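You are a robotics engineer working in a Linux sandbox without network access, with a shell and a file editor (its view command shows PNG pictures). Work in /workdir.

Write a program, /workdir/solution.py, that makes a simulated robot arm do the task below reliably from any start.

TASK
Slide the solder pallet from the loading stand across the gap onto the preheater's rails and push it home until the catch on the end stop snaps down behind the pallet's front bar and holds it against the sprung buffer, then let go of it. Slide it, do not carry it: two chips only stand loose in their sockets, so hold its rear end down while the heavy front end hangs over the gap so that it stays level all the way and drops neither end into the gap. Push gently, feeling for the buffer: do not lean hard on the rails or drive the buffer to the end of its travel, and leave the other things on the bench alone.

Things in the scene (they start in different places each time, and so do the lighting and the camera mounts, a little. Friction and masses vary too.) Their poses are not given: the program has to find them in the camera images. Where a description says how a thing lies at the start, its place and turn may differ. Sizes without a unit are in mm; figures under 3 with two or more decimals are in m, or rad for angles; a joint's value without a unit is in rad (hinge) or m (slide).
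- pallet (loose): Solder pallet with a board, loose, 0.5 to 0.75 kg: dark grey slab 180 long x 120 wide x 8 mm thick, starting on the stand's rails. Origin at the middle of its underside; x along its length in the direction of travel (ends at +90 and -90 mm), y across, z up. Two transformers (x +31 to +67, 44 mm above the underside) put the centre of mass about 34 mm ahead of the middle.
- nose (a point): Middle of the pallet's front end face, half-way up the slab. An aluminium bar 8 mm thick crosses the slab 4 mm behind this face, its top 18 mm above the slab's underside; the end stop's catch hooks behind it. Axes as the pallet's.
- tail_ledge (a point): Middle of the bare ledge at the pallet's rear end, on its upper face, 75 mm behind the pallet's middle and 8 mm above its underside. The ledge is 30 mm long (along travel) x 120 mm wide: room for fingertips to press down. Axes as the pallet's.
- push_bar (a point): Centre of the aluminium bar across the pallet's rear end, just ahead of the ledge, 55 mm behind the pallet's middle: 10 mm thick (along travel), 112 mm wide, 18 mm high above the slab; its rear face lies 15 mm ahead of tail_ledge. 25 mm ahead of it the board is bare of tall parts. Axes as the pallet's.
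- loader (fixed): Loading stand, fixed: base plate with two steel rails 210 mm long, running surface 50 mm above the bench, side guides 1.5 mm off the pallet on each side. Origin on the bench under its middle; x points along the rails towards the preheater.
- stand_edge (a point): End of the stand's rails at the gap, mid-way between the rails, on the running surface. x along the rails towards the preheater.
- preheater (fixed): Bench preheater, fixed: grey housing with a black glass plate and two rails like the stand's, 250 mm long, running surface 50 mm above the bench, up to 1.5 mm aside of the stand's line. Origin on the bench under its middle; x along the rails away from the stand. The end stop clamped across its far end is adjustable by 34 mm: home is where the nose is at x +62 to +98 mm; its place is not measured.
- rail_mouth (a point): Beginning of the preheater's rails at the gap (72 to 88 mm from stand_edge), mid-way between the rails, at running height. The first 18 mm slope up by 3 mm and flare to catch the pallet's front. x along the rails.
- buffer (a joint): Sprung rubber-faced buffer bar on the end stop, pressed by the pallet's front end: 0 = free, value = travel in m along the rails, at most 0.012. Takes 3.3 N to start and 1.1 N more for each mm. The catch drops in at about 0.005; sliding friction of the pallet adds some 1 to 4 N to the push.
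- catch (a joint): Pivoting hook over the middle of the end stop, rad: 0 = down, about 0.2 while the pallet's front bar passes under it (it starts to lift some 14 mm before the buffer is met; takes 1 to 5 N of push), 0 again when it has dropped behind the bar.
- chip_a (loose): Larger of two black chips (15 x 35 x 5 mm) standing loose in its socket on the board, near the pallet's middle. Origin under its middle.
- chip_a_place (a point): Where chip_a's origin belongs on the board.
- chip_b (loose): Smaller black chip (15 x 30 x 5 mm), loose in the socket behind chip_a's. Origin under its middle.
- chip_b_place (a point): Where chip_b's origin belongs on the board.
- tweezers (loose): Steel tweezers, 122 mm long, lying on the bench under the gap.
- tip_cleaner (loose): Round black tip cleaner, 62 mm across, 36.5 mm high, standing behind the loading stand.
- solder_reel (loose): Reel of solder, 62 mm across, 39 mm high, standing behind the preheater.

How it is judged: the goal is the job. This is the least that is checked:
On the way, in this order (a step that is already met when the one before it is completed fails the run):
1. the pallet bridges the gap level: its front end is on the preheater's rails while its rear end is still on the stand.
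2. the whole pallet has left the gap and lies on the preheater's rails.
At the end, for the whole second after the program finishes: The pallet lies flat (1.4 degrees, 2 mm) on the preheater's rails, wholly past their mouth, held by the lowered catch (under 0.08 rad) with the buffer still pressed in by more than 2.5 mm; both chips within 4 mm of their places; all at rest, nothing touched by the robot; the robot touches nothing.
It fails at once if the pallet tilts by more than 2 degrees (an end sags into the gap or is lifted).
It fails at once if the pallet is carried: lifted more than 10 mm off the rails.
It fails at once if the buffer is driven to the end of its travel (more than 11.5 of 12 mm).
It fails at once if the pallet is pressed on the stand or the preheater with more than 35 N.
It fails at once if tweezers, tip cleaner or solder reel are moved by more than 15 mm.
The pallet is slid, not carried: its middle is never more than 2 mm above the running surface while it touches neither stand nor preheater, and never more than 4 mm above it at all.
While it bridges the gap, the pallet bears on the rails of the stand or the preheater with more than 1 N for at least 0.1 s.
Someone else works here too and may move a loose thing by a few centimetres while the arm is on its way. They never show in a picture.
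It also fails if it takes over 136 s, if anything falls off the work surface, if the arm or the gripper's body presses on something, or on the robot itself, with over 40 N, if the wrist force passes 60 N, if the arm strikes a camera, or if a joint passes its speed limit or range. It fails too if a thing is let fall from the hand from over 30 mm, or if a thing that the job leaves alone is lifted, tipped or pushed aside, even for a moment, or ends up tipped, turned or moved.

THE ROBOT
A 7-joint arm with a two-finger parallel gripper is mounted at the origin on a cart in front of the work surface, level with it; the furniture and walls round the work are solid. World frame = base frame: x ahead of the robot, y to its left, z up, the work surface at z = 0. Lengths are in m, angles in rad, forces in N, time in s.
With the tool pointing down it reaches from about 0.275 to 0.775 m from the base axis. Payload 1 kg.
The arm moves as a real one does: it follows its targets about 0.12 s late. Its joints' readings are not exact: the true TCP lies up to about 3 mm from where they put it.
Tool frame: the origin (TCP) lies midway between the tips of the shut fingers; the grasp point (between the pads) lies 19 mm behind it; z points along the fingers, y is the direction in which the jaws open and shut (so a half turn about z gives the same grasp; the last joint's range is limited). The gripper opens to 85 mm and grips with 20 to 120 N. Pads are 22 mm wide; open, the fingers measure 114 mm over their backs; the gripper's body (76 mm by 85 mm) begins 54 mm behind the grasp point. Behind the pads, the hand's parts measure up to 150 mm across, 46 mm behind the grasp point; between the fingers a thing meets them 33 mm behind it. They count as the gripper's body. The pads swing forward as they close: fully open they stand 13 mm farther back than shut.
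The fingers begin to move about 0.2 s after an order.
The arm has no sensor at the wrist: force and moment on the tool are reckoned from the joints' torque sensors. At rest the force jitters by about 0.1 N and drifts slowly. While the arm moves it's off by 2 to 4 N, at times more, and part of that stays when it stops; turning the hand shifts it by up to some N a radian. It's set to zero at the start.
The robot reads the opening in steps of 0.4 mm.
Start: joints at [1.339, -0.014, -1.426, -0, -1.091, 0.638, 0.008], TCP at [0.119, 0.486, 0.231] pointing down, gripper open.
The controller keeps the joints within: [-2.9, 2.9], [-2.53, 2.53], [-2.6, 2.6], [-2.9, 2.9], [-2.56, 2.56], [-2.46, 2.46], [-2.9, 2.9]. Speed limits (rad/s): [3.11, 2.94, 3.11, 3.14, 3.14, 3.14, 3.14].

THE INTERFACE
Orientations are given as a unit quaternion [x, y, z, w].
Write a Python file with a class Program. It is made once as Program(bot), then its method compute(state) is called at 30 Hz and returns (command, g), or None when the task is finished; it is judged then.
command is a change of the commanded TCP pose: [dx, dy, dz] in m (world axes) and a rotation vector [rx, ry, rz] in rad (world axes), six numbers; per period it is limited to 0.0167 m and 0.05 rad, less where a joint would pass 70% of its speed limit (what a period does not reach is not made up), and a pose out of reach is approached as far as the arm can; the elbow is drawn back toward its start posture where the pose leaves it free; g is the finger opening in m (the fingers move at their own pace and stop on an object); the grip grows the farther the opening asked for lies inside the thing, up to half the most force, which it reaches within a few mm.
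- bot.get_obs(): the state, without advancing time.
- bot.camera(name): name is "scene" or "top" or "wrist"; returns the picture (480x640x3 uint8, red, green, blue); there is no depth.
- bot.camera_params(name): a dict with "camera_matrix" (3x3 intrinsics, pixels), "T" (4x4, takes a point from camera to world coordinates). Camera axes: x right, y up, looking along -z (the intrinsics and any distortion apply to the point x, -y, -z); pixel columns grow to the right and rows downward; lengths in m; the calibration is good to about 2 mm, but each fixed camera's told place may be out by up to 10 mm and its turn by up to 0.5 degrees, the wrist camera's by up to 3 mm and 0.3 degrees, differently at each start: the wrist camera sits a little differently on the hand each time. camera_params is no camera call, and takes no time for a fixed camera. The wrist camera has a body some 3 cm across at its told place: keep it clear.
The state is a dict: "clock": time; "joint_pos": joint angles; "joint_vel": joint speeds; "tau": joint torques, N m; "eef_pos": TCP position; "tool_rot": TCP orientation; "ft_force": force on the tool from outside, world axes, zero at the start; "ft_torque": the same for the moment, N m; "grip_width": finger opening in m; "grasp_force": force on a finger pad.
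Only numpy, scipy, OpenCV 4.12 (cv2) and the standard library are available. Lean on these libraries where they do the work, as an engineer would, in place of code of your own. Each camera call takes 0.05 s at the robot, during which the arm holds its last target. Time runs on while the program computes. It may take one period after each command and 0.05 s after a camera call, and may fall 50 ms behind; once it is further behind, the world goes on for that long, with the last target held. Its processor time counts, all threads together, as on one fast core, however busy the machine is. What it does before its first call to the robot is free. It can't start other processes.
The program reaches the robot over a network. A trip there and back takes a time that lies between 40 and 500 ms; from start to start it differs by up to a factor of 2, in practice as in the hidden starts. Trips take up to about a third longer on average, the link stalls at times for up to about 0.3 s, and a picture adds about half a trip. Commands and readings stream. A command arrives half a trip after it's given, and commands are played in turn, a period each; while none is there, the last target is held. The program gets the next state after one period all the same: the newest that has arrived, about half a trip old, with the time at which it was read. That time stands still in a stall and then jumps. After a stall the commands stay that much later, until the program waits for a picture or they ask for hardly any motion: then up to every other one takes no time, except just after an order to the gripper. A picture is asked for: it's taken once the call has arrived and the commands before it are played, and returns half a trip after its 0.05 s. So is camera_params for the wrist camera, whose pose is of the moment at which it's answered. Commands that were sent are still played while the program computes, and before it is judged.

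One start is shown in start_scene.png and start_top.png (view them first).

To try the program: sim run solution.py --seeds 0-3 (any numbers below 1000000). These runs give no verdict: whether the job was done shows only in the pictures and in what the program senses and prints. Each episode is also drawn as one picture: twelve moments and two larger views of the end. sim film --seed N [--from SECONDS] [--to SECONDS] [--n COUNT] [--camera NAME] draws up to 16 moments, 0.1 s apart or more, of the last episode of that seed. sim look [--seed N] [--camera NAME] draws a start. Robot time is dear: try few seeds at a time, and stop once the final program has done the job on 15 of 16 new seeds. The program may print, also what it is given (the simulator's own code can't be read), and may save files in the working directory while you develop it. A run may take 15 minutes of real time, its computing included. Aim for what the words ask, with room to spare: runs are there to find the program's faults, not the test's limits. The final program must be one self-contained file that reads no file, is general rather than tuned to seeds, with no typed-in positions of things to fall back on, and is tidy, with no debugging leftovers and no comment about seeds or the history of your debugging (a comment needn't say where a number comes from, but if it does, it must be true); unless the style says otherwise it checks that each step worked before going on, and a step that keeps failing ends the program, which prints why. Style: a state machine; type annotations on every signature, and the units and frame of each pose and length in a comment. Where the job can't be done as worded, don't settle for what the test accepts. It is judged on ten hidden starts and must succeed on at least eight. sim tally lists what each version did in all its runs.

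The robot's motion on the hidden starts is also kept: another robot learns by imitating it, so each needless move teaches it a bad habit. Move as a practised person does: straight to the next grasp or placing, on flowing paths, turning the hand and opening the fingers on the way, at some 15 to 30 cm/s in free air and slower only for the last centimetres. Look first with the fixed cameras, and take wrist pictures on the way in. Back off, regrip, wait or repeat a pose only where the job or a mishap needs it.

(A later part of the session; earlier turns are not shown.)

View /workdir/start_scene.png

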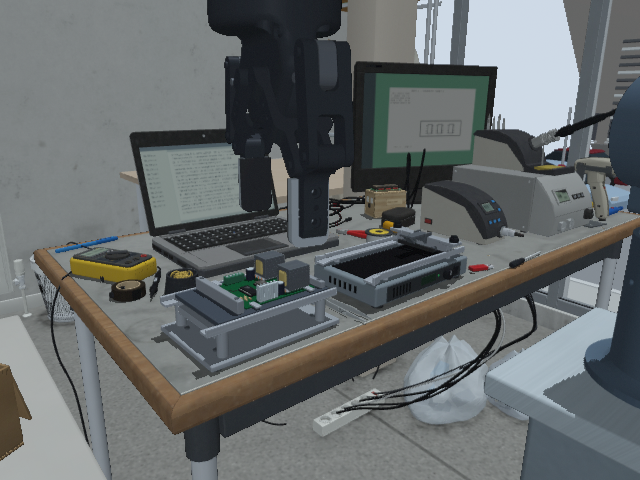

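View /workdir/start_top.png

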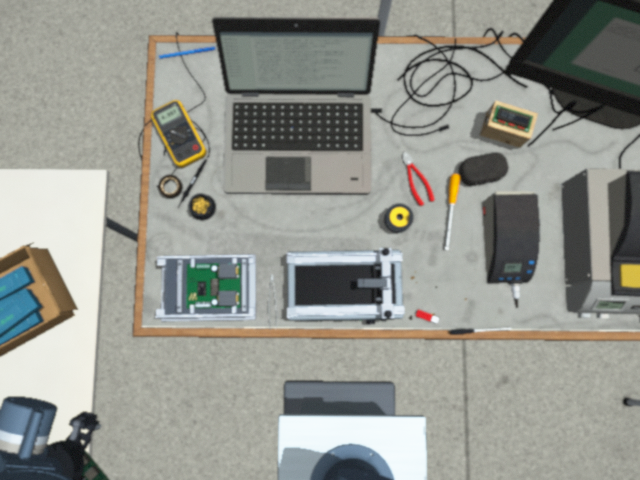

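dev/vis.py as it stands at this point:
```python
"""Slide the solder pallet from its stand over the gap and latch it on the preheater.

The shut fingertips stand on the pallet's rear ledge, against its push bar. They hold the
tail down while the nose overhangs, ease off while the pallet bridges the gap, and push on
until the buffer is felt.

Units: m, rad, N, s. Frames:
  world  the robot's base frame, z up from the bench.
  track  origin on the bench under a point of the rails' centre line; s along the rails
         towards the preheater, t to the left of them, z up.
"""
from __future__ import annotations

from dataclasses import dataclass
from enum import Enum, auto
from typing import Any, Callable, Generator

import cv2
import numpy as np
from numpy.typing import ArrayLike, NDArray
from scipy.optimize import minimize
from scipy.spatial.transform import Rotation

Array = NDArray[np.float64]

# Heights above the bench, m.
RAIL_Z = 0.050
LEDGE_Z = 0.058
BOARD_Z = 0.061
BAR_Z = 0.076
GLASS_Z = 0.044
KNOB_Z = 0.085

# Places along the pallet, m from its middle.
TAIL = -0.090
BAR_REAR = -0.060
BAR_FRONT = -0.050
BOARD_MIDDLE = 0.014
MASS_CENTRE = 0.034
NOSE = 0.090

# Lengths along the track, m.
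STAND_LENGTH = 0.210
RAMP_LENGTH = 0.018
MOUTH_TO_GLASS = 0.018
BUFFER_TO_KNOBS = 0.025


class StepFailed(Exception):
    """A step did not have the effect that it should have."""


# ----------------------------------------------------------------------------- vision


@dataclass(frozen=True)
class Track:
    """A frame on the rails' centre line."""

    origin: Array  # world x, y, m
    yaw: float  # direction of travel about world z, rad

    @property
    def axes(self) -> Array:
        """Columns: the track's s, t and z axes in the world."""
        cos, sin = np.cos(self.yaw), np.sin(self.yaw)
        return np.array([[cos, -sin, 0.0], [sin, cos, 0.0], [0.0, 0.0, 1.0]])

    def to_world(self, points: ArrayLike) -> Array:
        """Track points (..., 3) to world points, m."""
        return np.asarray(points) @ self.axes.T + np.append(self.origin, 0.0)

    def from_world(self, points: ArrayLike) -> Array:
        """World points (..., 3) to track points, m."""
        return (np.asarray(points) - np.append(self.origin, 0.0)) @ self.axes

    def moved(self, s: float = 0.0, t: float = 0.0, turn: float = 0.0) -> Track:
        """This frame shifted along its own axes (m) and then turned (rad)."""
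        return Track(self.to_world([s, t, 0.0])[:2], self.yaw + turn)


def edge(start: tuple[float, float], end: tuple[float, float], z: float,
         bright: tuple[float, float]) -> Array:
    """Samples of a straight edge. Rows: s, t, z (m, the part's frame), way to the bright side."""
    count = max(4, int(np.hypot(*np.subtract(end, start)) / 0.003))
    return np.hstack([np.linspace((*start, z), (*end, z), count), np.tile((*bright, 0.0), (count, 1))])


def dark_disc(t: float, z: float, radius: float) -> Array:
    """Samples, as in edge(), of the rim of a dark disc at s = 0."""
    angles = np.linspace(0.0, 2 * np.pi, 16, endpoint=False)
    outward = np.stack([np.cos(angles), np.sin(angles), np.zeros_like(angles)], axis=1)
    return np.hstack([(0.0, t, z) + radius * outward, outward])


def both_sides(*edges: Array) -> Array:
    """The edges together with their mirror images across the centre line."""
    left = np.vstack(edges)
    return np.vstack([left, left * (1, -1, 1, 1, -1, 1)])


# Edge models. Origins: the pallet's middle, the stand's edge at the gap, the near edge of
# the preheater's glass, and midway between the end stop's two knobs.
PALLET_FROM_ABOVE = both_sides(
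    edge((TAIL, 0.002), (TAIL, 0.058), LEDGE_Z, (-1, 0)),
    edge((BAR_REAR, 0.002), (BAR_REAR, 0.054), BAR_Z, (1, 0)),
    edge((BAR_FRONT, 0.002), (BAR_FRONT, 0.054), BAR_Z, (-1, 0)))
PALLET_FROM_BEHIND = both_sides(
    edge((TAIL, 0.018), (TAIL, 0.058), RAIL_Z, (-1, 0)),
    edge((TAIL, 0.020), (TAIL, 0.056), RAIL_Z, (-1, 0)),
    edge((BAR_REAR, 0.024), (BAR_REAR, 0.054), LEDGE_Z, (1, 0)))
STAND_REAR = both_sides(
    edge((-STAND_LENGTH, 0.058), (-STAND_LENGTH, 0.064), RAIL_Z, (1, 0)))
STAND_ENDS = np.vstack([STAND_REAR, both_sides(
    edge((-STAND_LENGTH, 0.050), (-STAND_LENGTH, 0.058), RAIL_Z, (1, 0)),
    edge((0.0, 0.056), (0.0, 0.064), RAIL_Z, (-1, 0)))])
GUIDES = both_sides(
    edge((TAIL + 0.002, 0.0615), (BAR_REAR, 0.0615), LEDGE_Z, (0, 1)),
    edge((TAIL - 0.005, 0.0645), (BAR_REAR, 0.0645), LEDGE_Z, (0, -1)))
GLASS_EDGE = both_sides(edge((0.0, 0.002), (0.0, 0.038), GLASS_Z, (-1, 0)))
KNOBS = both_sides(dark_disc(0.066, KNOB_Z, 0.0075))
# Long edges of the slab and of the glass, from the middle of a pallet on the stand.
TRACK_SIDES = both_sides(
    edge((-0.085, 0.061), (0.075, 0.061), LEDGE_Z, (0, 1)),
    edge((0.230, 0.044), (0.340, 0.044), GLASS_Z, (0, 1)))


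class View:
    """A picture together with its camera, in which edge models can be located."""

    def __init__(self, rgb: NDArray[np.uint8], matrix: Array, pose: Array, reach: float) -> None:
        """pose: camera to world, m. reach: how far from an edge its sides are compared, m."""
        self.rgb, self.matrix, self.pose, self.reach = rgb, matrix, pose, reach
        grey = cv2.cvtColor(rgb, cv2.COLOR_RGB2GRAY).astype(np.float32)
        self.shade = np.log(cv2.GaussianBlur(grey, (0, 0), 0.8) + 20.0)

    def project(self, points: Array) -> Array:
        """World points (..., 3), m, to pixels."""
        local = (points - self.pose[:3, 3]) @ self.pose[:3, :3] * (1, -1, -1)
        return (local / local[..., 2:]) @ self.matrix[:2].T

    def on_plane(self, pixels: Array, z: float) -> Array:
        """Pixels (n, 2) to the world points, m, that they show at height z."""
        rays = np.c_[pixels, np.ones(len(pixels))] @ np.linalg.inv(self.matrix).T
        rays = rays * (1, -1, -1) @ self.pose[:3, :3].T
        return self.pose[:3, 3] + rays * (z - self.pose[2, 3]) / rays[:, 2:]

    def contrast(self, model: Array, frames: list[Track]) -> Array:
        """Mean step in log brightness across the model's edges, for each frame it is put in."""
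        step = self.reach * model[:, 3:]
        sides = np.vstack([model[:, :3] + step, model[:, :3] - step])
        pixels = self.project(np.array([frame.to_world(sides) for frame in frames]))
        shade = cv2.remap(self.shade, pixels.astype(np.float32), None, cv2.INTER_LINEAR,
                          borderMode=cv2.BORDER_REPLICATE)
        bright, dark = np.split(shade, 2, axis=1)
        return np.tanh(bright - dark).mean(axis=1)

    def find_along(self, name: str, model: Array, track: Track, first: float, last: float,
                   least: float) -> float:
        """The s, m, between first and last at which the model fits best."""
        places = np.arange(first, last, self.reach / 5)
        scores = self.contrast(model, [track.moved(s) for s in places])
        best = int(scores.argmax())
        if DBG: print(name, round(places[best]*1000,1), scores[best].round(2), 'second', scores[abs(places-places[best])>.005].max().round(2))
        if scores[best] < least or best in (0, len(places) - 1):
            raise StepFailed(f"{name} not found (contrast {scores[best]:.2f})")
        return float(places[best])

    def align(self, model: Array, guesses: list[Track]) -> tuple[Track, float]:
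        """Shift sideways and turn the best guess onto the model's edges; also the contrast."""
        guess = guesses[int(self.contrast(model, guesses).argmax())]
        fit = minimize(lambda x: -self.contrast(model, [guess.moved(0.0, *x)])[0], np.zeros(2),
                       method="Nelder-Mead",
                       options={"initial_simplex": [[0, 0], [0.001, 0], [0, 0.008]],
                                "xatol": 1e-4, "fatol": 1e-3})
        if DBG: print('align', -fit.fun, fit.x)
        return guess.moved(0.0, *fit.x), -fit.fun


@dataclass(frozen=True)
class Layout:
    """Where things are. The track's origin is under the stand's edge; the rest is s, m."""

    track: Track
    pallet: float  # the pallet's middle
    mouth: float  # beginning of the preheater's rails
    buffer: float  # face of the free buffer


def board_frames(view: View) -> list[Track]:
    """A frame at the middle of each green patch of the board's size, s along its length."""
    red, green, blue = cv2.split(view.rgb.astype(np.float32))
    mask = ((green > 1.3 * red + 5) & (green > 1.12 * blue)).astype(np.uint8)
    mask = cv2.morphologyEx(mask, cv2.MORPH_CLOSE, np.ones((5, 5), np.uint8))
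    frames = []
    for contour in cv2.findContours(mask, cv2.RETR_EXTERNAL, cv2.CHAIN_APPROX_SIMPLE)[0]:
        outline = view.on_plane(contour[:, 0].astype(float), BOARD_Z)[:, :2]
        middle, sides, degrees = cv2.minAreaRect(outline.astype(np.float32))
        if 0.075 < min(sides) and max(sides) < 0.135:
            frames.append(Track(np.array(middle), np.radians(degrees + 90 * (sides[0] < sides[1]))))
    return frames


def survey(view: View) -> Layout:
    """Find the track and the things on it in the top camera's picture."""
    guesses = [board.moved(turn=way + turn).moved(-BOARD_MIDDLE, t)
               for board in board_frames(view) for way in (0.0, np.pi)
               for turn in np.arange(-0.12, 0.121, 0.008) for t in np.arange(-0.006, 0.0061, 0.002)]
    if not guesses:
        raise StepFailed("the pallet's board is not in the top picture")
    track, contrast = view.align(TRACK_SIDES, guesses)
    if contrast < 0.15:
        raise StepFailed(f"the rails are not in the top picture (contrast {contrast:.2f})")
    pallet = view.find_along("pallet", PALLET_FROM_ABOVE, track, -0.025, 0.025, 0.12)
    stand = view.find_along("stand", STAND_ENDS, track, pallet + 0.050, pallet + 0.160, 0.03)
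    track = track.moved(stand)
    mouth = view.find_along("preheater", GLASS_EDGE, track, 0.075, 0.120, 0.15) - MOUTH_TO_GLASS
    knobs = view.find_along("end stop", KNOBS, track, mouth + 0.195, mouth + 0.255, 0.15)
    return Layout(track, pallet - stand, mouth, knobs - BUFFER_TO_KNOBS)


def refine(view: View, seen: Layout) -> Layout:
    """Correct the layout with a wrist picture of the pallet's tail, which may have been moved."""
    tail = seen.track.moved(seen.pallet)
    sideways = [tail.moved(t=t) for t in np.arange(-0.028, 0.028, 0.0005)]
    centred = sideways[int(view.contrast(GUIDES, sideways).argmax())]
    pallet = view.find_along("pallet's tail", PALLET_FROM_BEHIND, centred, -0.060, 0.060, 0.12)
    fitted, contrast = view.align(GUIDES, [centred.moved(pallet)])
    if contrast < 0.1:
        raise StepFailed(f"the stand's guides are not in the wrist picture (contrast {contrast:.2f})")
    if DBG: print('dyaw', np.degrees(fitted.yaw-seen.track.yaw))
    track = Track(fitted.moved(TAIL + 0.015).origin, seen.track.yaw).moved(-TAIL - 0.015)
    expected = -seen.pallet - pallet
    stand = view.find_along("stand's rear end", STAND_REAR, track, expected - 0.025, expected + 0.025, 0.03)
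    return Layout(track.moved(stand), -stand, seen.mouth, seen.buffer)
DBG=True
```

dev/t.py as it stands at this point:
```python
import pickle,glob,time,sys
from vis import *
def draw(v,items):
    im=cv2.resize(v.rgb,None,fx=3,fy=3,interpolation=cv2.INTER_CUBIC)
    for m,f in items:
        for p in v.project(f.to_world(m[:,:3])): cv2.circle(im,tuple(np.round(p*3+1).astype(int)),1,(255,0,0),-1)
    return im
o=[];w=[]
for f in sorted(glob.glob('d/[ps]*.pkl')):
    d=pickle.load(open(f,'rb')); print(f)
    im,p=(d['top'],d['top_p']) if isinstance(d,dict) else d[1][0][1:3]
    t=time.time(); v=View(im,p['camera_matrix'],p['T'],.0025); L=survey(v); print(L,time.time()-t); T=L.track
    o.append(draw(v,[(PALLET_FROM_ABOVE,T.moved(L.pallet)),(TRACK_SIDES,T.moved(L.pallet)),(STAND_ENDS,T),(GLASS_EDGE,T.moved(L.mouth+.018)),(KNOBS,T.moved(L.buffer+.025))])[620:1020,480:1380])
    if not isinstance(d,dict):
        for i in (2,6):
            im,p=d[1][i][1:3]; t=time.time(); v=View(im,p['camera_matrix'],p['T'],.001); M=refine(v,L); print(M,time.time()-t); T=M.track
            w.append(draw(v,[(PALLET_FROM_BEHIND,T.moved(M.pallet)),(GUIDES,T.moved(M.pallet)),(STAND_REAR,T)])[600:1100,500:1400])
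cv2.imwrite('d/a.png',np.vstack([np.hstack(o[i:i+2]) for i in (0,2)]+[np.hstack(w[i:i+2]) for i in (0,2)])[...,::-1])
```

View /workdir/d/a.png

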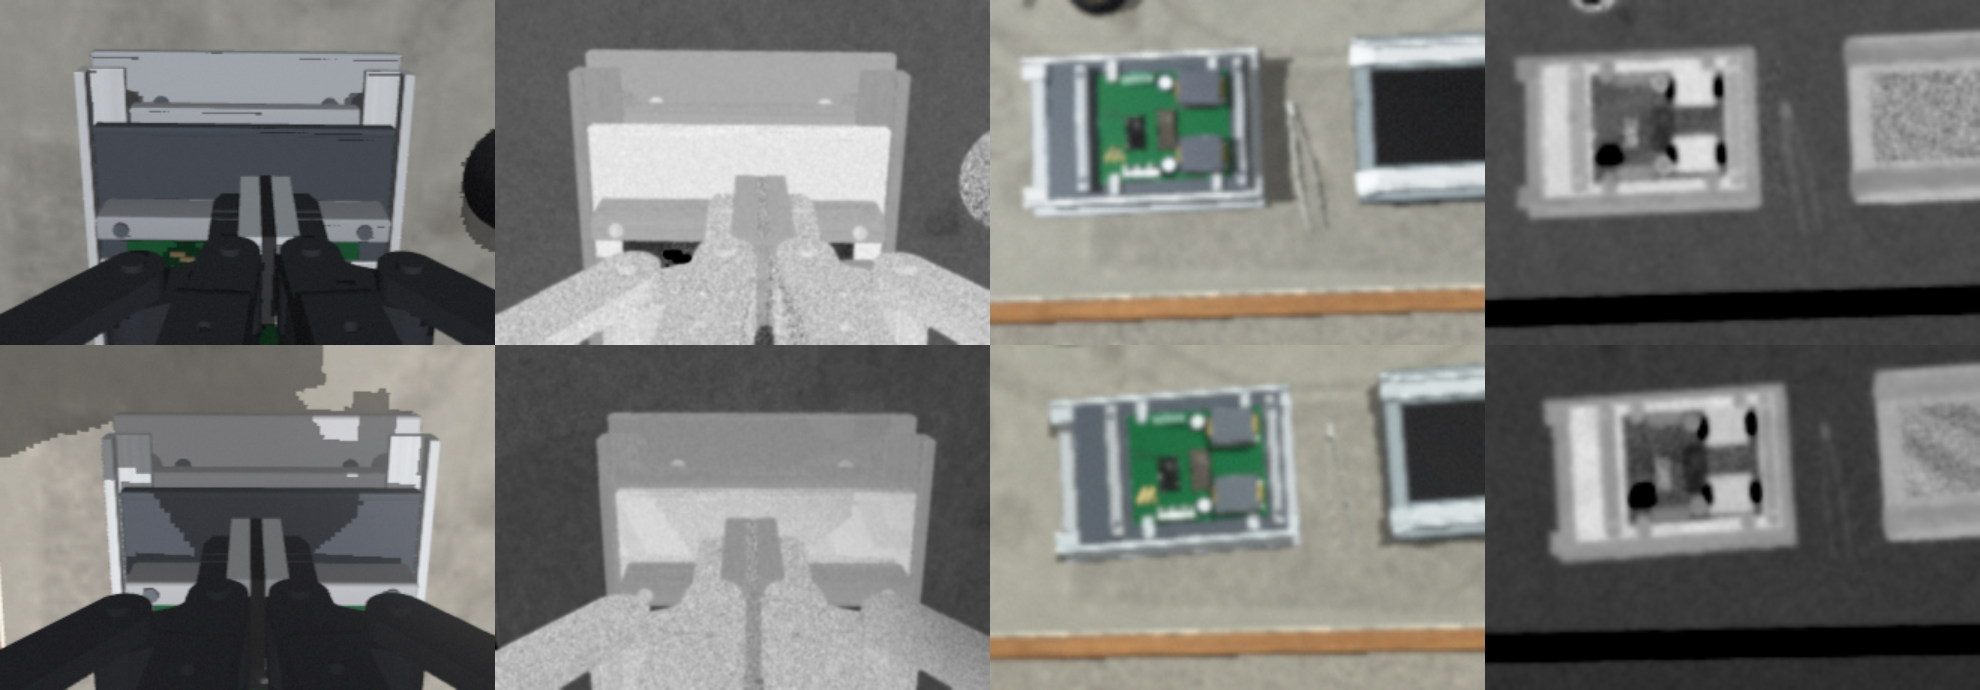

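```bash
cd /workdir; cat > dev/edit1.py <<'E'
s=open('dev/vis.py').read()
a=s.index('def both_sides'); b=s.index('class View')
s=s[:a]+'''class Model:
    """Edges of a part that is symmetric about the centre line, and how they show."""

    def __init__(self, name: str, channel: str, least: float, *left: Array) -> None:
        """channel: see View. least: contrast that counts as found. left: one half's edges."""
        self.name, self.channel, self.least = name, channel, least
        half = np.vstack(left)
        self.edges = np.vstack([half, half * (1, -1, 1, 1, -1, 1)])


# Measured from the middle of a pallet on the stand.
TRACK_SIDES = Model(
    "the rails", "light", 0.15,
    edge((-0.085, 0.061), (0.075, 0.061), LEDGE_Z, (0, 1)),
    edge((0.230, 0.044), (0.340, 0.044), GLASS_Z, (0, 1)))
PALLET = Model(
    "the pallet", "light", 0.12,
    edge((TAIL, 0.002), (TAIL, 0.058), LEDGE_Z, (-1, 0)),
    edge((BAR_REAR, 0.002), (BAR_REAR, 0.054), BAR_Z, (1, 0)),
    edge((BAR_FRONT, 0.002), (BAR_FRONT, 0.054), BAR_Z, (-1, 0)))
PALLET_TAIL = Model(
    "the pallet's tail", "light", 0.2,
    edge((TAIL, 0.016), (TAIL, 0.058), RAIL_Z, (-1, 0)))
# Measured from the stand's edge at the gap.
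STAND_ENDS = Model(
    "the stand", "tint", 0.1,
    edge((-STAND_LENGTH, 0.050), (-STAND_LENGTH, 0.063), RAIL_Z, (1, 0)),
    edge((0.0, 0.050), (0.0, 0.063), RAIL_Z, (-1, 0)))
STAND_SIDES = Model(
    "the stand's guides", "tint", 0.1,
    edge((-0.195, 0.0645), (-0.160, 0.0645), LEDGE_Z, (0, -1)))
STAND_REAR = Model(
    "the stand's base plate", "tint", 0.1,
    edge((-STAND_LENGTH, 0.002), (-STAND_LENGTH, 0.060), PLATE_Z, (1, 0)))
# Measured from the near edge of the preheater's glass.
GLASS_EDGE = Model(
    "the preheater", "light", 0.15, edge((0.0, 0.002), (0.0, 0.038), GLASS_Z, (-1, 0)))
# Measured from midway between the end stop's two knobs.
KNOBS = Model("the end stop", "light", 0.2, dark_disc(0.066, KNOB_Z, 0.0075))


'''+s[b:]
s=s.replace('''        grey = cv2.cvtColor(rgb, cv2.COLOR_RGB2GRAY).astype(np.float32)
        self.shade = np.log(cv2.GaussianBlur(grey, (0, 0), 0.8) + 20.0)
''','''        red, green, blue = cv2.split(np.log(cv2.GaussianBlur(rgb.astype(np.float32), (0, 0), 0.8) + 15))
        # Metal is bluer than the bench, in light and in shadow alike.
        self.channels = {"light": green, "tint": 5 * (blue - (red + green) / 2)}
''')
a=s.index('    def contrast'); b=s.index('@dataclass(frozen=True)\nclass Layout')
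s=s[:a]+'''    def contrast(self, model: Model, frames: list[Track]) -> Array:
        """Mean step across the model's edges, for each of the frames that it is put in."""
        points, step = model.edges[:, :3], self.reach * model.edges[:, 3:]
        sides = np.vstack([points + step, points - step])
        pixels = self.project(np.array([frame.to_world(sides) for frame in frames]))
        values = cv2.remap(self.channels[model.channel], pixels.astype(np.float32), None,
                           cv2.INTER_LINEAR, borderMode=cv2.BORDER_REPLICATE)
        bright, dark = np.split(values, 2, axis=1)
        return np.tanh(bright - dark).mean(axis=1)

    def best(self, model: Model, frames: list[Track]) -> int:
        """Index of the frame in which the model fits best."""
        scores = self.contrast(model, frames)
        b=int(scores.argmax()); far=[np.linalg.norm(f.origin-frames[b].origin)>.005 for f in frames]; print(f"  {model.name}: {scores[b]:.2f} / {scores[far].max() if any(far) else 0:.2f}")  # DBG
        if scores.max() < model.least:
            raise StepFailed(f"cannot see {model.name} (contrast {scores.max():.2f})")
        return int(scores.argmax())

    def find_along(self, model: Model, track: Track, first: float, last: float) -> float:
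        """The s, m, between first and last at which the model fits best."""
        places = np.arange(first, last, self.reach / 5)
        return float(places[self.best(model, [track.moved(s) for s in places])])

    def find_across(self, model: Model, track: Track, most: float) -> float:
        """The t, m, no larger than most, at which the model fits best."""
        places = np.arange(-most, most, self.reach / 5)
        return float(places[self.best(model, [track.moved(t=t) for t in places])])

    def align(self, model: Model, guesses: list[Track]) -> Track:
        """The best guess, shifted sideways and turned onto the model's edges."""
        guess = guesses[self.best(model, guesses)]
        fit = minimize(lambda x: -self.contrast(model, [guess.moved(0.0, *x)])[0], np.zeros(2),
                       method="Nelder-Mead",
                       options={"initial_simplex": [[0, 0], [0.001, 0], [0, 0.008]],
                                "xatol": 1e-4, "fatol": 1e-3})
        return guess.moved(0.0, *fit.x)


'''+s[b:]
a=s.index('    track, contrast = view.align(TRACK')
s=s[:a]+'''    track = view.align(TRACK_SIDES, guesses)
    pallet = view.find_along(PALLET, track, -0.025, 0.025)
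    stand = view.find_along(STAND_ENDS, track, pallet + 0.050, pallet + 0.160)
    track = track.moved(stand)
    mouth = view.find_along(GLASS_EDGE, track, 0.080, 0.115) - MOUTH_TO_GLASS
    knobs = view.find_along(KNOBS, track, mouth + 0.195, mouth + 0.255)
    return Layout(track, pallet - stand, mouth, knobs - BUFFER_TO_KNOBS)


def refine(view: View, seen: Layout) -> Layout:
    """Correct the layout with a wrist picture of the pallet's tail, which may have been moved."""
    track = seen.track.moved(view.find_along(STAND_REAR, seen.track, -0.030, 0.030))
    track = track.moved(t=view.find_across(STAND_SIDES, track, 0.030))
    pallet = view.find_along(PALLET_TAIL, track, seen.pallet - 0.050, seen.pallet + 0.050)
    return Layout(track, pallet, seen.mouth, seen.buffer)
'''
s=s.replace('RAIL_Z = 0.050','PLATE_Z = 0.008\nRAIL_Z = 0.050')
open('dev/vis.py','w').write(s)
E
python3 dev/edit1.py; sed -i 's/PALLET_FROM_ABOVE/PALLET/; s/PALLET_FROM_BEHIND/PALLET_TAIL/; s/(GUIDES,T.moved(M.pallet))/(STAND_SIDES,T),(STAND_ENDS,T)/; s/m\[:,:3\]/m.edges[:,:3]/; s/in (2,6)/in (6,7)/' dev/t.py; python3 dev/t.py
```

View /workdir/d/a.png

```text
d/p1799224887.506.pkl
  the rails: 0.31 / 0.16
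  the pallet: 0.27 / 0.01
  the stand: 0.16 / 0.11
  the preheater: 0.45 / 0.15
  the end stop: 0.48 / 0.18
Layout(track=Track(origin=array([0.48490284, 0.15608167]), yaw=np.float64(4.726670986853587)), pallet=-0.10550000000000004, mouth=0.07050000000000001, buffer=0.28) 0.04380035400390625
d/p1799224887.707.pkl
  the rails: 0.41 / 0.25
  the pallet: 0.37 / 0.09
  the stand: 0.17 / 0.12
  the preheater: 0.63 / 0.29
  the end stop: 0.54 / 0.25
Layout(track=Track(origin=array([0.49678127, 0.17966344]), yaw=np.float64(4.726681855129127)), pallet=-0.10050000000000003, mouth=0.08300000000000002, buffer=0.28550000000000003) 0.035987138748168945
d/p1799224888.024.pkl
  the rails: 0.38 / 0.26
  the pallet: 0.33 / 0.09
  the stand: 0.16 / 0.14
  the preheater: 0.55 / 0.23
  the end stop: 0.55 / 0.26
Layout(track=Track(origin=array([0.49122205, 0.19005974]), yaw=np.float64(4.6313780970319)), pallet=-0.09950000000000003, mouth=0.08000000000000002, buffer=0.28300000000000003) 0.03426766395568848
d/p1799224888.427.pkl
  the rails: 0.39 / 0.21
  the pallet: 0.32 / 0.07
  the stand: 0.30 / 0.12
  the preheater: 0.60 / 0.27
  the end stop: 0.56 / 0.26
Layout(track=Track(origin=array([0.47875883, 0.14749086]), yaw=np.float64(4.764872658878189)), pallet=-0.09850000000000003, mouth=0.07950000000000002, buffer=0.279) 0.03468489646911621
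d/s1799225054.538.pkl
  the rails: 0.41 / 0.25
  the pallet: 0.37 / 0.09
  the stand: 0.17 / 0.12
  the preheater: 0.63 / 0.29
  the end stop: 0.54 / 0.25
Layout(track=Track(origin=array([0.49678127, 0.17966344]), yaw=np.float64(4.726681855129127)), pallet=-0.10050000000000003, mouth=0.08300000000000002, buffer=0.28550000000000003) 0.03730416297912598
  the stand's base plate: 0.36 / 0.02
  the stand's guides: 0.25 / 0.16
  the pallet's tail: 0.69 / 0.11
Layout(track=Track(origin=array([0.48917919, 0.1797548 ]), yaw=np.float64(4.726681855129127)), pallet=-0.0972999999999985, mouth=0.08300000000000002, buffer=0.28550000000000003) 0.02308964729309082
  the stand's base plate: 0.39 / 0.02
  the stand's guides: 0.35 / 0.17
  the pallet's tail: 0.76 / 0.17
Layout(track=Track(origin=array([0.4883907 , 0.17894345]), yaw=np.float64(4.726681855129127)), pallet=-0.0970999999999985, mouth=0.08300000000000002, buffer=0.28550000000000003) 0.02555704116821289
d/s1799225058.042.pkl
  the rails: 0.39 / 0.21
  the pallet: 0.32 / 0.07
  the stand: 0.30 / 0.12
  the preheater: 0.60 / 0.27
  the end stop: 0.56 / 0.26
Layout(track=Track(origin=array([0.47875883, 0.14749086]), yaw=np.float64(4.764872658878189)), pallet=-0.09850000000000003, mouth=0.07950000000000002, buffer=0.279) 0.03492093086242676
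  the stand's base plate: 0.26 / 0.01
  the stand's guides: 0.20 / 0.12
  the pallet's tail: 0.46 / 0.24
Layout(track=Track(origin=array([0.48349863, 0.13732551]), yaw=np.float64(4.764872658878189)), pallet=-0.09769999999999857, mouth=0.07950000000000002, buffer=0.279) 0.02521204948425293
  the stand's base plate: 0.30 / 0.01
  the stand's guides: 0.30 / 0.12
  the pallet's tail: 0.53 / 0.14
Layout(track=Track(origin=array([0.4835301 , 0.13672633]), yaw=np.float64(4.764872658878189)), pallet=-0.09729999999999855, mouth=0.07950000000000002, buffer=0.279) 0.025485515594482422
```

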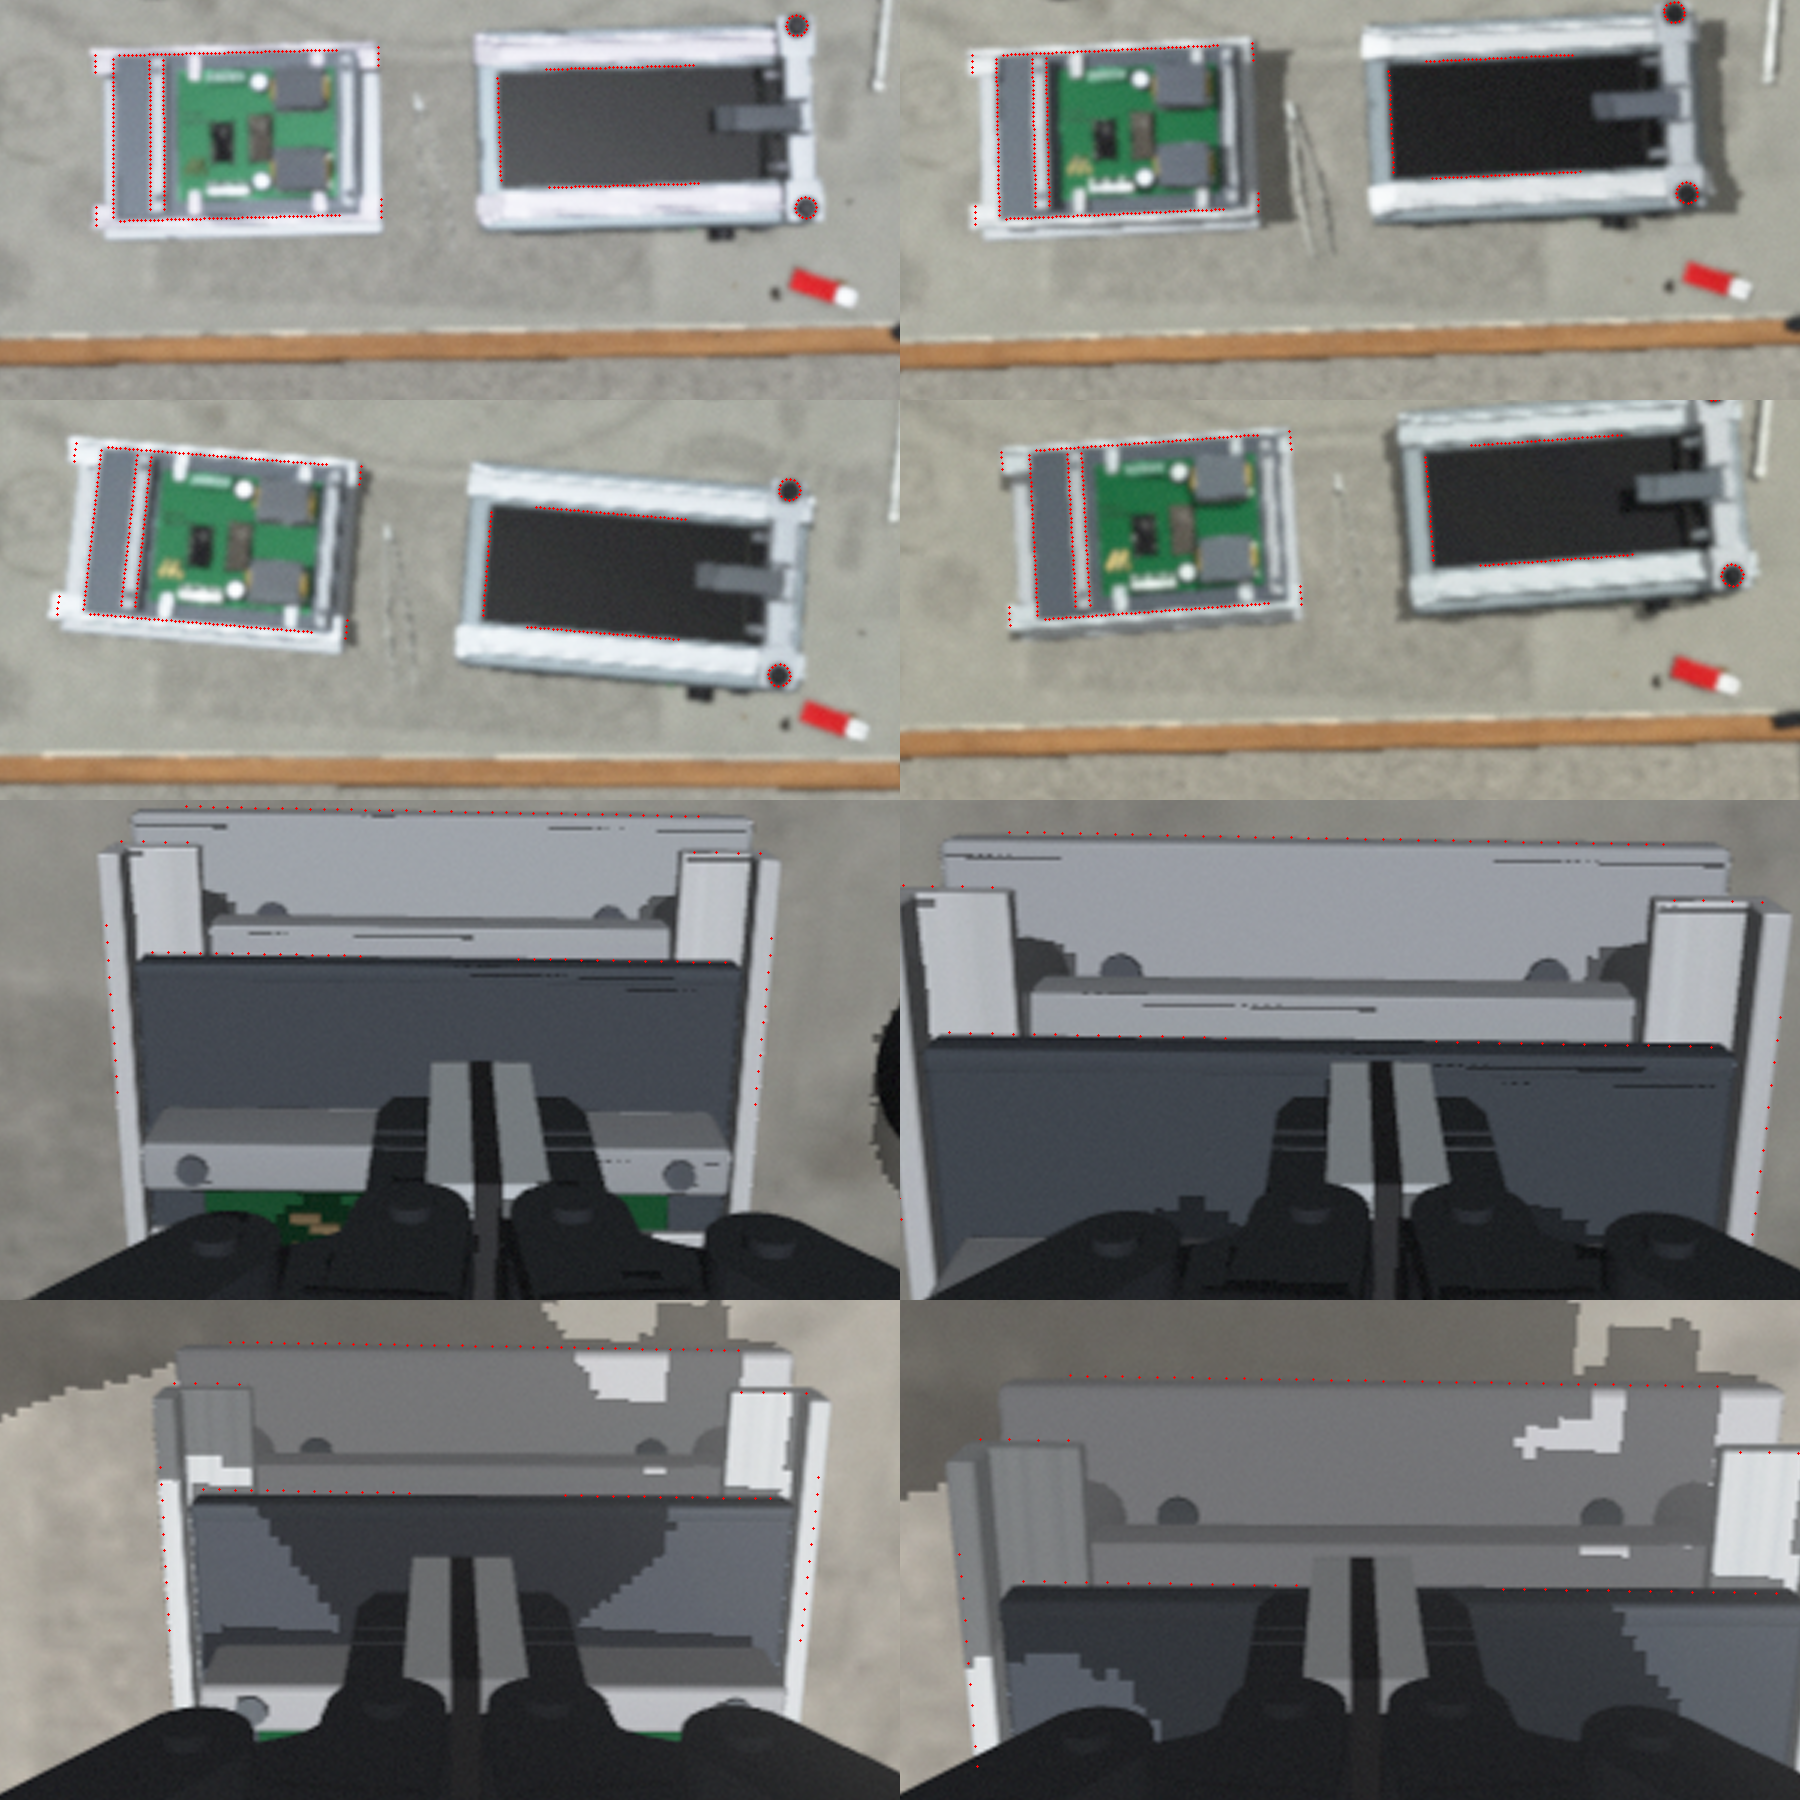

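```bash
cd /workdir; cat > dev/edit2.py <<'E'
s=open('dev/vis.py').read()
s=s.replace('''    edge((-STAND_LENGTH, 0.050), (-STAND_LENGTH, 0.063), RAIL_Z, (1, 0)),
    edge((0.0, 0.050), (0.0, 0.063), RAIL_Z, (-1, 0)))''','''    edge((-STAND_LENGTH, 0.002), (-STAND_LENGTH, 0.042), PLATE_Z, (1, 0)),
    edge((-STAND_LENGTH, 0.050), (-STAND_LENGTH, 0.063), RAIL_Z, (1, 0)),
    edge((0.0, 0.002), (0.0, 0.042), PLATE_Z, (-1, 0)),
    edge((0.0, 0.050), (0.0, 0.063), RAIL_Z, (-1, 0)))''').replace('0.0645','0.0655')
s=s.replace('from scipy.optimize','from scipy.interpolate import BPoly\nfrom scipy.optimize')
s+='''

# ----------------------------------------------------------------------------- motion

PERIOD = 1 / 30
START_SAG = np.array([0.0001, 0.0003, 0.0006])
FINGER_REACH = 0.011
TCP_TO_NOSE = NOSE - BAR_REAR + FINGER_REACH
Command = Array
Step = Generator[Command, None, "State"]


class State(Enum):
    SURVEY = auto()
    APPROACH = auto()
    LOOK = auto()
    DESCEND = auto()
    FEEL_LEDGE = auto()
    HOLD_DOWN = auto()
    EASE_OFF = auto()
    FEEL_BUFFER = auto()
    LET_GO = auto()
    DONE = auto()


class Program:
    def __init__(self, bot: Any) -> None:
        self.bot = bot
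        self.obs = bot.get_obs()
        self.target = self.obs["eef_pos"] + START_SAG
        self.velocity = np.zeros(3)
        self.turn = Rotation.from_quat(self.obs["tool_rot"])
        self.opening = 0.0
        self.state = State.SURVEY
        self.commands = self.run()

    def compute(self, state):
        self.obs = state
        command = next(self.commands, None)
        return None if command is None else (command, self.opening)

    def run(self):
        try:
            while self.state is not State.DONE:
                self.state = yield from getattr(self, self.state.name.lower())()
        except StepFailed as why:
            print(f"Stopped in {self.state.name}: {why}")

    @property
    def aim(self): return self.layout.track.from_world(self.target)
    @property
    def tcp(self): return self.layout.track.from_world(self.obs["eef_pos"])
    @property
    def force(self): return self.obs["ft_force"] @ self.layout.track.axes

    def go(self, point, turn=None):
        target = self.layout.track.to_world(point)
        turn = self.turn if turn is None else turn
        command = np.r_[target - self.target, (turn * self.turn.inv()).as_rotvec()]
        self.target, self.turn, self.velocity = target, turn, command[:3] / PERIOD @ self.layout.track.axes
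        return command

    def glide(self, point, duration, end_velocity=(0, 0, 0), turn=None):
        count = round(duration / PERIOD)
        duration = count * PERIOD
        path = BPoly.from_derivatives([0, duration], [[self.aim, self.velocity, np.zeros(3)], [np.array(point), np.array(end_velocity,float), np.zeros(3)]])
        first = self.turn
        swing = np.zeros(3) if turn is None else (turn * first.inv()).as_rotvec()
        for i in range(1, count + 1):
            u = i / count
            yield self.go(path(i * PERIOD), Rotation.from_rotvec(swing * u * u * (3 - 2 * u)) * first)

    def drive(self, speed, rise, accel=0.12):
        v = self.velocity[0] + np.clip(speed - self.velocity[0], -accel * PERIOD, accel * PERIOD)
        return self.go(self.aim + PERIOD * np.array([v, 0, rise]))

    def survey(self):
        hand = np.eye(4); hand[:3, :3] = self.turn.as_matrix(); hand[:3, 3] = self.obs["eef_pos"]
        wrist = self.bot.camera_params("wrist")
        self.wrist_matrix, self.mount = wrist["camera_matrix"], np.linalg.inv(hand) @ wrist["T"]
        top = self.bot.camera_params("top")
        self.layout = survey(View(self.bot.camera("top"), top["camera_matrix"], top["T"], 0.0025))
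        print(self.layout)
        return State.APPROACH
        yield

    def approach(self):
        turn = Rotation.from_matrix(self.layout.track.axes * (-1, 1, -1))
        point = np.array([self.layout.pallet + TAIL + 0.012, 0, 0.105])
        yield from self.glide(point, 0.4 + np.linalg.norm(point - self.aim) / 0.2, turn=turn)
        return State.LOOK

    def wrist_view(self):
        rgb = self.bot.camera("wrist")
        self.obs = self.bot.get_obs()
        hand = np.eye(4); hand[:3, :3] = Rotation.from_quat(self.obs["tool_rot"]).as_matrix(); hand[:3, 3] = self.obs["eef_pos"]
        return View(rgb, self.wrist_matrix, hand @ self.mount, 0.001)

    def look(self):
        self.layout = refine(self.wrist_view(), self.layout)
        print(self.layout)
        return State.DESCEND
        yield

    def descend(self):
        s = self.layout.pallet + BAR_REAR - FINGER_REACH - 0.007
        yield from self.glide((s, 0, 0.083), 0.55, (0, 0, -0.06))
        yield from self.glide((s + 0.002, 0, 0.062), 0.55, (0.014, 0, -0.0025))
        return State.FEEL_LEDGE

    def feel_ledge(self):
        self.rest = self.force
        while self.force[2] - self.rest[2] < 5:
            if self.aim[2] < 0.053: raise StepFailed("no ledge")
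            yield self.drive(0.014, -0.0022)
        self.ledge = self.tcp[2]
        print("ledge", self.ledge, self.aim)
        return State.HOLD_DOWN

    def hold_down(self):
        trim = 0
        while self.aim[0] + TCP_TO_NOSE < self.layout.mouth + RAMP_LENGTH + 0.012:
            trim += (self.force[2] - self.rest[2] - 10) / 7000 * PERIOD / 2.0
            z = self.ledge - 0.0008 + trim
            yield self.drive(0.04, np.clip((z - self.aim[2]) / 0.15, -0.005, 0.005), 0.05)
        return State.EASE_OFF

    def ease_off(self):
        yield from self.glide((0.160 - TCP_TO_NOSE, 0, self.ledge + 0.0015), (0.160 - TCP_TO_NOSE - self.aim[0]) / 0.045, (0.05, 0, 0))
        s = self.layout.buffer - TCP_TO_NOSE - 0.030
        yield from self.glide((s, 0, self.ledge + 0.002), (s - self.aim[0]) / 0.05, (0.008, 0, 0))
        return State.FEEL_BUFFER

    def feel_buffer(self):
        base = []
        while True:
            s = self.tcp[0] + TCP_TO_NOSE - self.layout.buffer
            if -0.040 < s < -0.020: base.append(-self.force[0])
            c = (-self.force[0] - np.median(base) - 3.3) / 1100 if base else 0
            if c > 0.0075: break
            lead = self.tcp[0] + 0.0095 - max(c, 0) - self.aim[0]
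            yield self.drive(np.clip(lead / 0.5, 0, 0.006), 0)
        print("buffer", s, c, np.median(base))
        return State.LET_GO

    def let_go(self):
        for _ in range(30): yield self.drive(0, 0)
        yield from self.glide(self.aim - (0.014, 0, 0), 2.0)
        for _ in range(20): yield self.drive(0, 0)
        self.wrist_view()
        self.opening = 0.085
        yield from self.glide(self.aim + (0, 0, 0.03), 0.5, (0,0,.1))
        yield from self.glide(self.aim + (0.06, 0, 0.08), 1.2, turn=Rotation.from_rotvec(self.layout.track.axes[:,1]*-0.35)*self.turn)
        self.wrist_view(); self.bot.camera("top"); self.bot.camera("scene")
        return State.DONE
'''
open('solution.py','w').write(s)
E
python3 dev/edit2.py
cat > dev/wrap.txt <<'E'

import pickle as _pk, time as _tm
_P=Program
class _Bot:
    def __init__(s,b): s.b=b; s.pics=[]
    def __getattr__(s,n): return getattr(s.b,n)
    def camera(s,n):
        im=s.b.camera(n); s.pics.append((n,im,s.b.get_obs(),None if n=='wrist' else s.b.camera_params(n))); return im
class Program(_P):
    def __init__(s,bot):
        s._log=[]; super().__init__(_Bot(bot))
    def compute(s,st):
        r=super().compute(st)
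        if hasattr(s,'layout'): s._log.append((s.state.name,st['clock'],s.aim,s.tcp,s.force,st['tau'],st['ft_torque']@s.layout.track.axes))
        if r is None:
            L=getattr(s,'layout',None); f=f'/workdir/d/r{_tm.time():.3f}.pkl'; print(f)
            _pk.dump(dict(log=s._log,pics=s.bot.pics,L=L and (L.track.origin,L.track.yaw,L.pallet,L.mouth,L.buffer),mount=s.mount,K=s.wrist_matrix),open(f,'wb'))
        return r
E
cat > dev/go.sh <<'E'
cd /workdir; cat solution.py dev/wrap.txt > dev/logged.py; sim run dev/logged.py --seeds $1
E
cat > dev/plot.py <<'E'
import pickle,glob,sys,cv2,numpy as np
def panel(series,xr,yr,w,h,title,xs,ys):
    im=np.full((h,w,3),255,np.uint8); X=lambda x:(np.asarray(x)-xr[0])/(xr[1]-xr[0])*w; Y=lambda y:h-(np.asarray(y)-yr[0])/(yr[1]-yr[0])*h
    for x in np.arange(np.ceil(xr[0]/xs)*xs,xr[1],xs): cv2.line(im,(int(X(x)),0),(int(X(x)),h),(225,)*3); cv2.putText(im,'%g'%x,(int(X(x)),h-3),0,.35,(0,0,0))
    for y in np.arange(np.ceil(yr[0]/ys)*ys,yr[1],ys): cv2.line(im,(0,int(Y(y))),(w,int(Y(y))),(225,)*3 if y else (150,)*3); cv2.putText(im,'%g'%y,(0,int(Y(y))),0,.35,(0,0,0))
    for x,y,c in series: cv2.polylines(im,[np.int32(np.clip(np.c_[X(x),Y(y)],-1e4,1e4))],False,c,1,cv2.LINE_AA)
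    cv2.putText(im,title,(30,12),0,.4,(0,0,0)); cv2.rectangle(im,(0,0),(w-1,h-1),(0,0,0)); return im
rows=[]
for f in sorted(glob.glob('d/r*.pkl'))[-int(sys.argv[1]):]:
    d=pickle.load(open(f,'rb')); l=[x for x in d['log'] if x[0] not in('APPROACH',)]
    t=np.array([x[1] for x in l]); A,P,F=[np.array([x[i] for x in l]) for i in (2,3,4)]; n=(P[:,0]+.161)*1e3; b=n-d['L'][4]*1e3
    H=int(sys.argv[2]) if len(sys.argv)>2 else 330
    rows.append(np.hstack([panel([(n,-F[:,0],(0,0,255)),(n,F[:,1],(0,160,0)),(n,F[:,2],(255,0,0))],(-30,310),(-10,25),700,H,f[-12:]+' push red, side green, up blue; mouth %.0f'%(d['L'][3]*1e3),20,5),
      panel([(n,P[:,2]*1e3,(255,0,0)),((A[:,0]+.161)*1e3,A[:,2]*1e3,(0,0,0)),(n,P[:,1]*1e3+54,(0,160,0))],(-30,310),(52,65),500,H,'z, aim z, t+54',40,1),
      panel([(b,-F[:,0],(0,0,255)),(b,F[:,2],(255,0,0))],(-45,20),(-5,22),650,H,'push vs nose-buffer',5,2)]))
cv2.imwrite('d/a.png',np.vstack(rows))
E
sh dev/go.sh 0-2; python3 dev/plot.py 3
```

View /workdir/d/a.png

```text
seed 0: ran (31.95 s, 0.06 s of it while the program computed)
  peaks (forces smoothed over 0.04 s; joint_speed as a share of its limit): {'wrist_N': 14.77, 'joint_speed': 0.19}
  printed:
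      the rails: 0.39 / 0.25
      the pallet: 0.33 / 0.07
      the stand: 0.21 / 0.16
      the preheater: 0.55 / 0.21
      the end stop: 0.55 / 0.25
    Layout(track=Track(origin=array([0.49164039, 0.19491026]), yaw=np.float64(4.631440507605065)), pallet=-0.09450000000000003, mouth=0.08500000000000002, buffer=0.28750000000000003)
      the stand's base plate: 0.34 / 0.02
      the stand's guides: 0.37 / 0.13
      the pallet's tail: 0.64 / 0.19
    Layout(track=Track(origin=array([0.48654356, 0.19391915]), yaw=np.float64(4.631440507605065)), pallet=-0.09469999999999859, mouth=0.08500000000000002, buffer=0.28750000000000003)
    ledge 0.05726784329566309 [-1.3150000e-01  4.8386392e-16  5.5840000e-02]
    buffer 0.007780045298554417 0.0075440578419950135 3.5733625432472156
    /workdir/d/r1799225687.632.pkl
seed 1: stopped at 136.01 s: out of time (136.01 s, 0.05 s of it while the program computed)
  peaks (forces smoothed over 0.04 s; joint_speed as a share of its limit): {'wrist_N': 15.15, 'joint_speed': 0.23}
  printed:
      the rails: 0.38 / 0.21
      the pallet: 0.32 / 0.07
      the stand: 0.29 / 0.16
      the preheater: 0.60 / 0.22
      the end stop: 0.56 / 0.27
    Layout(track=Track(origin=array([0.47867874, 0.14804749]), yaw=np.float64(4.764192206719926)), pallet=-0.09800000000000003, mouth=0.08000000000000002, buffer=0.2795)
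      the stand's base plate: 0.26 / 0.01
      the stand's guides: 0.36 / 0.13
      the pallet's tail: 0.42 / 0.23
    Layout(track=Track(origin=array([0.48424161, 0.13732115]), yaw=np.float64(4.764192206719926)), pallet=-0.09739999999999857, mouth=0.08000000000000002, buffer=0.2795)
    ledge 0.0573344645324554 [-1.31866667e-01 -1.14055543e-15  5.54733333e-02]
seed 2: ran (31.16 s, 0.06 s of it while the program computed)
  peaks (forces smoothed over 0.04 s; joint_speed as a share of its limit): {'wrist_N': 13.1, 'joint_speed': 0.21}
  printed:
      the rails: 0.41 / 0.24
      the pallet: 0.37 / 0.09
      the stand: 0.21 / 0.15
      the preheater: 0.63 / 0.29
      the end stop: 0.54 / 0.25
    Layout(track=Track(origin=array([0.49677394, 0.18260929]), yaw=np.float64(4.726266126206843)), pallet=-0.09750000000000003, mouth=0.08600000000000002, buffer=0.28850000000000003)
      the stand's base plate: 0.36 / 0.01
      the stand's guides: 0.31 / 0.16
      the pallet's tail: 0.68 / 0.13
    Layout(track=Track(origin=array([0.48962181, 0.17910971]), yaw=np.float64(4.726266126206843)), pallet=-0.09749999999999859, mouth=0.08600000000000002, buffer=0.28850000000000003)
    ledge 0.05729684610863481 [-1.33366667e-01 -1.77365992e-15  5.56933333e-02]
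    buffer 0.0034259996433179674 0.007507915111207692 2.2581604931712893
    /workdir/d/r1799225688.173.pkl
seed 0 drawn, picture: /workdir/pics/film_9_0.png
seed 1 drawn, picture: /workdir/pics/film_9_1.png
seed 2 drawn, picture: /workdir/pics/film_9_2.png
3 run
```

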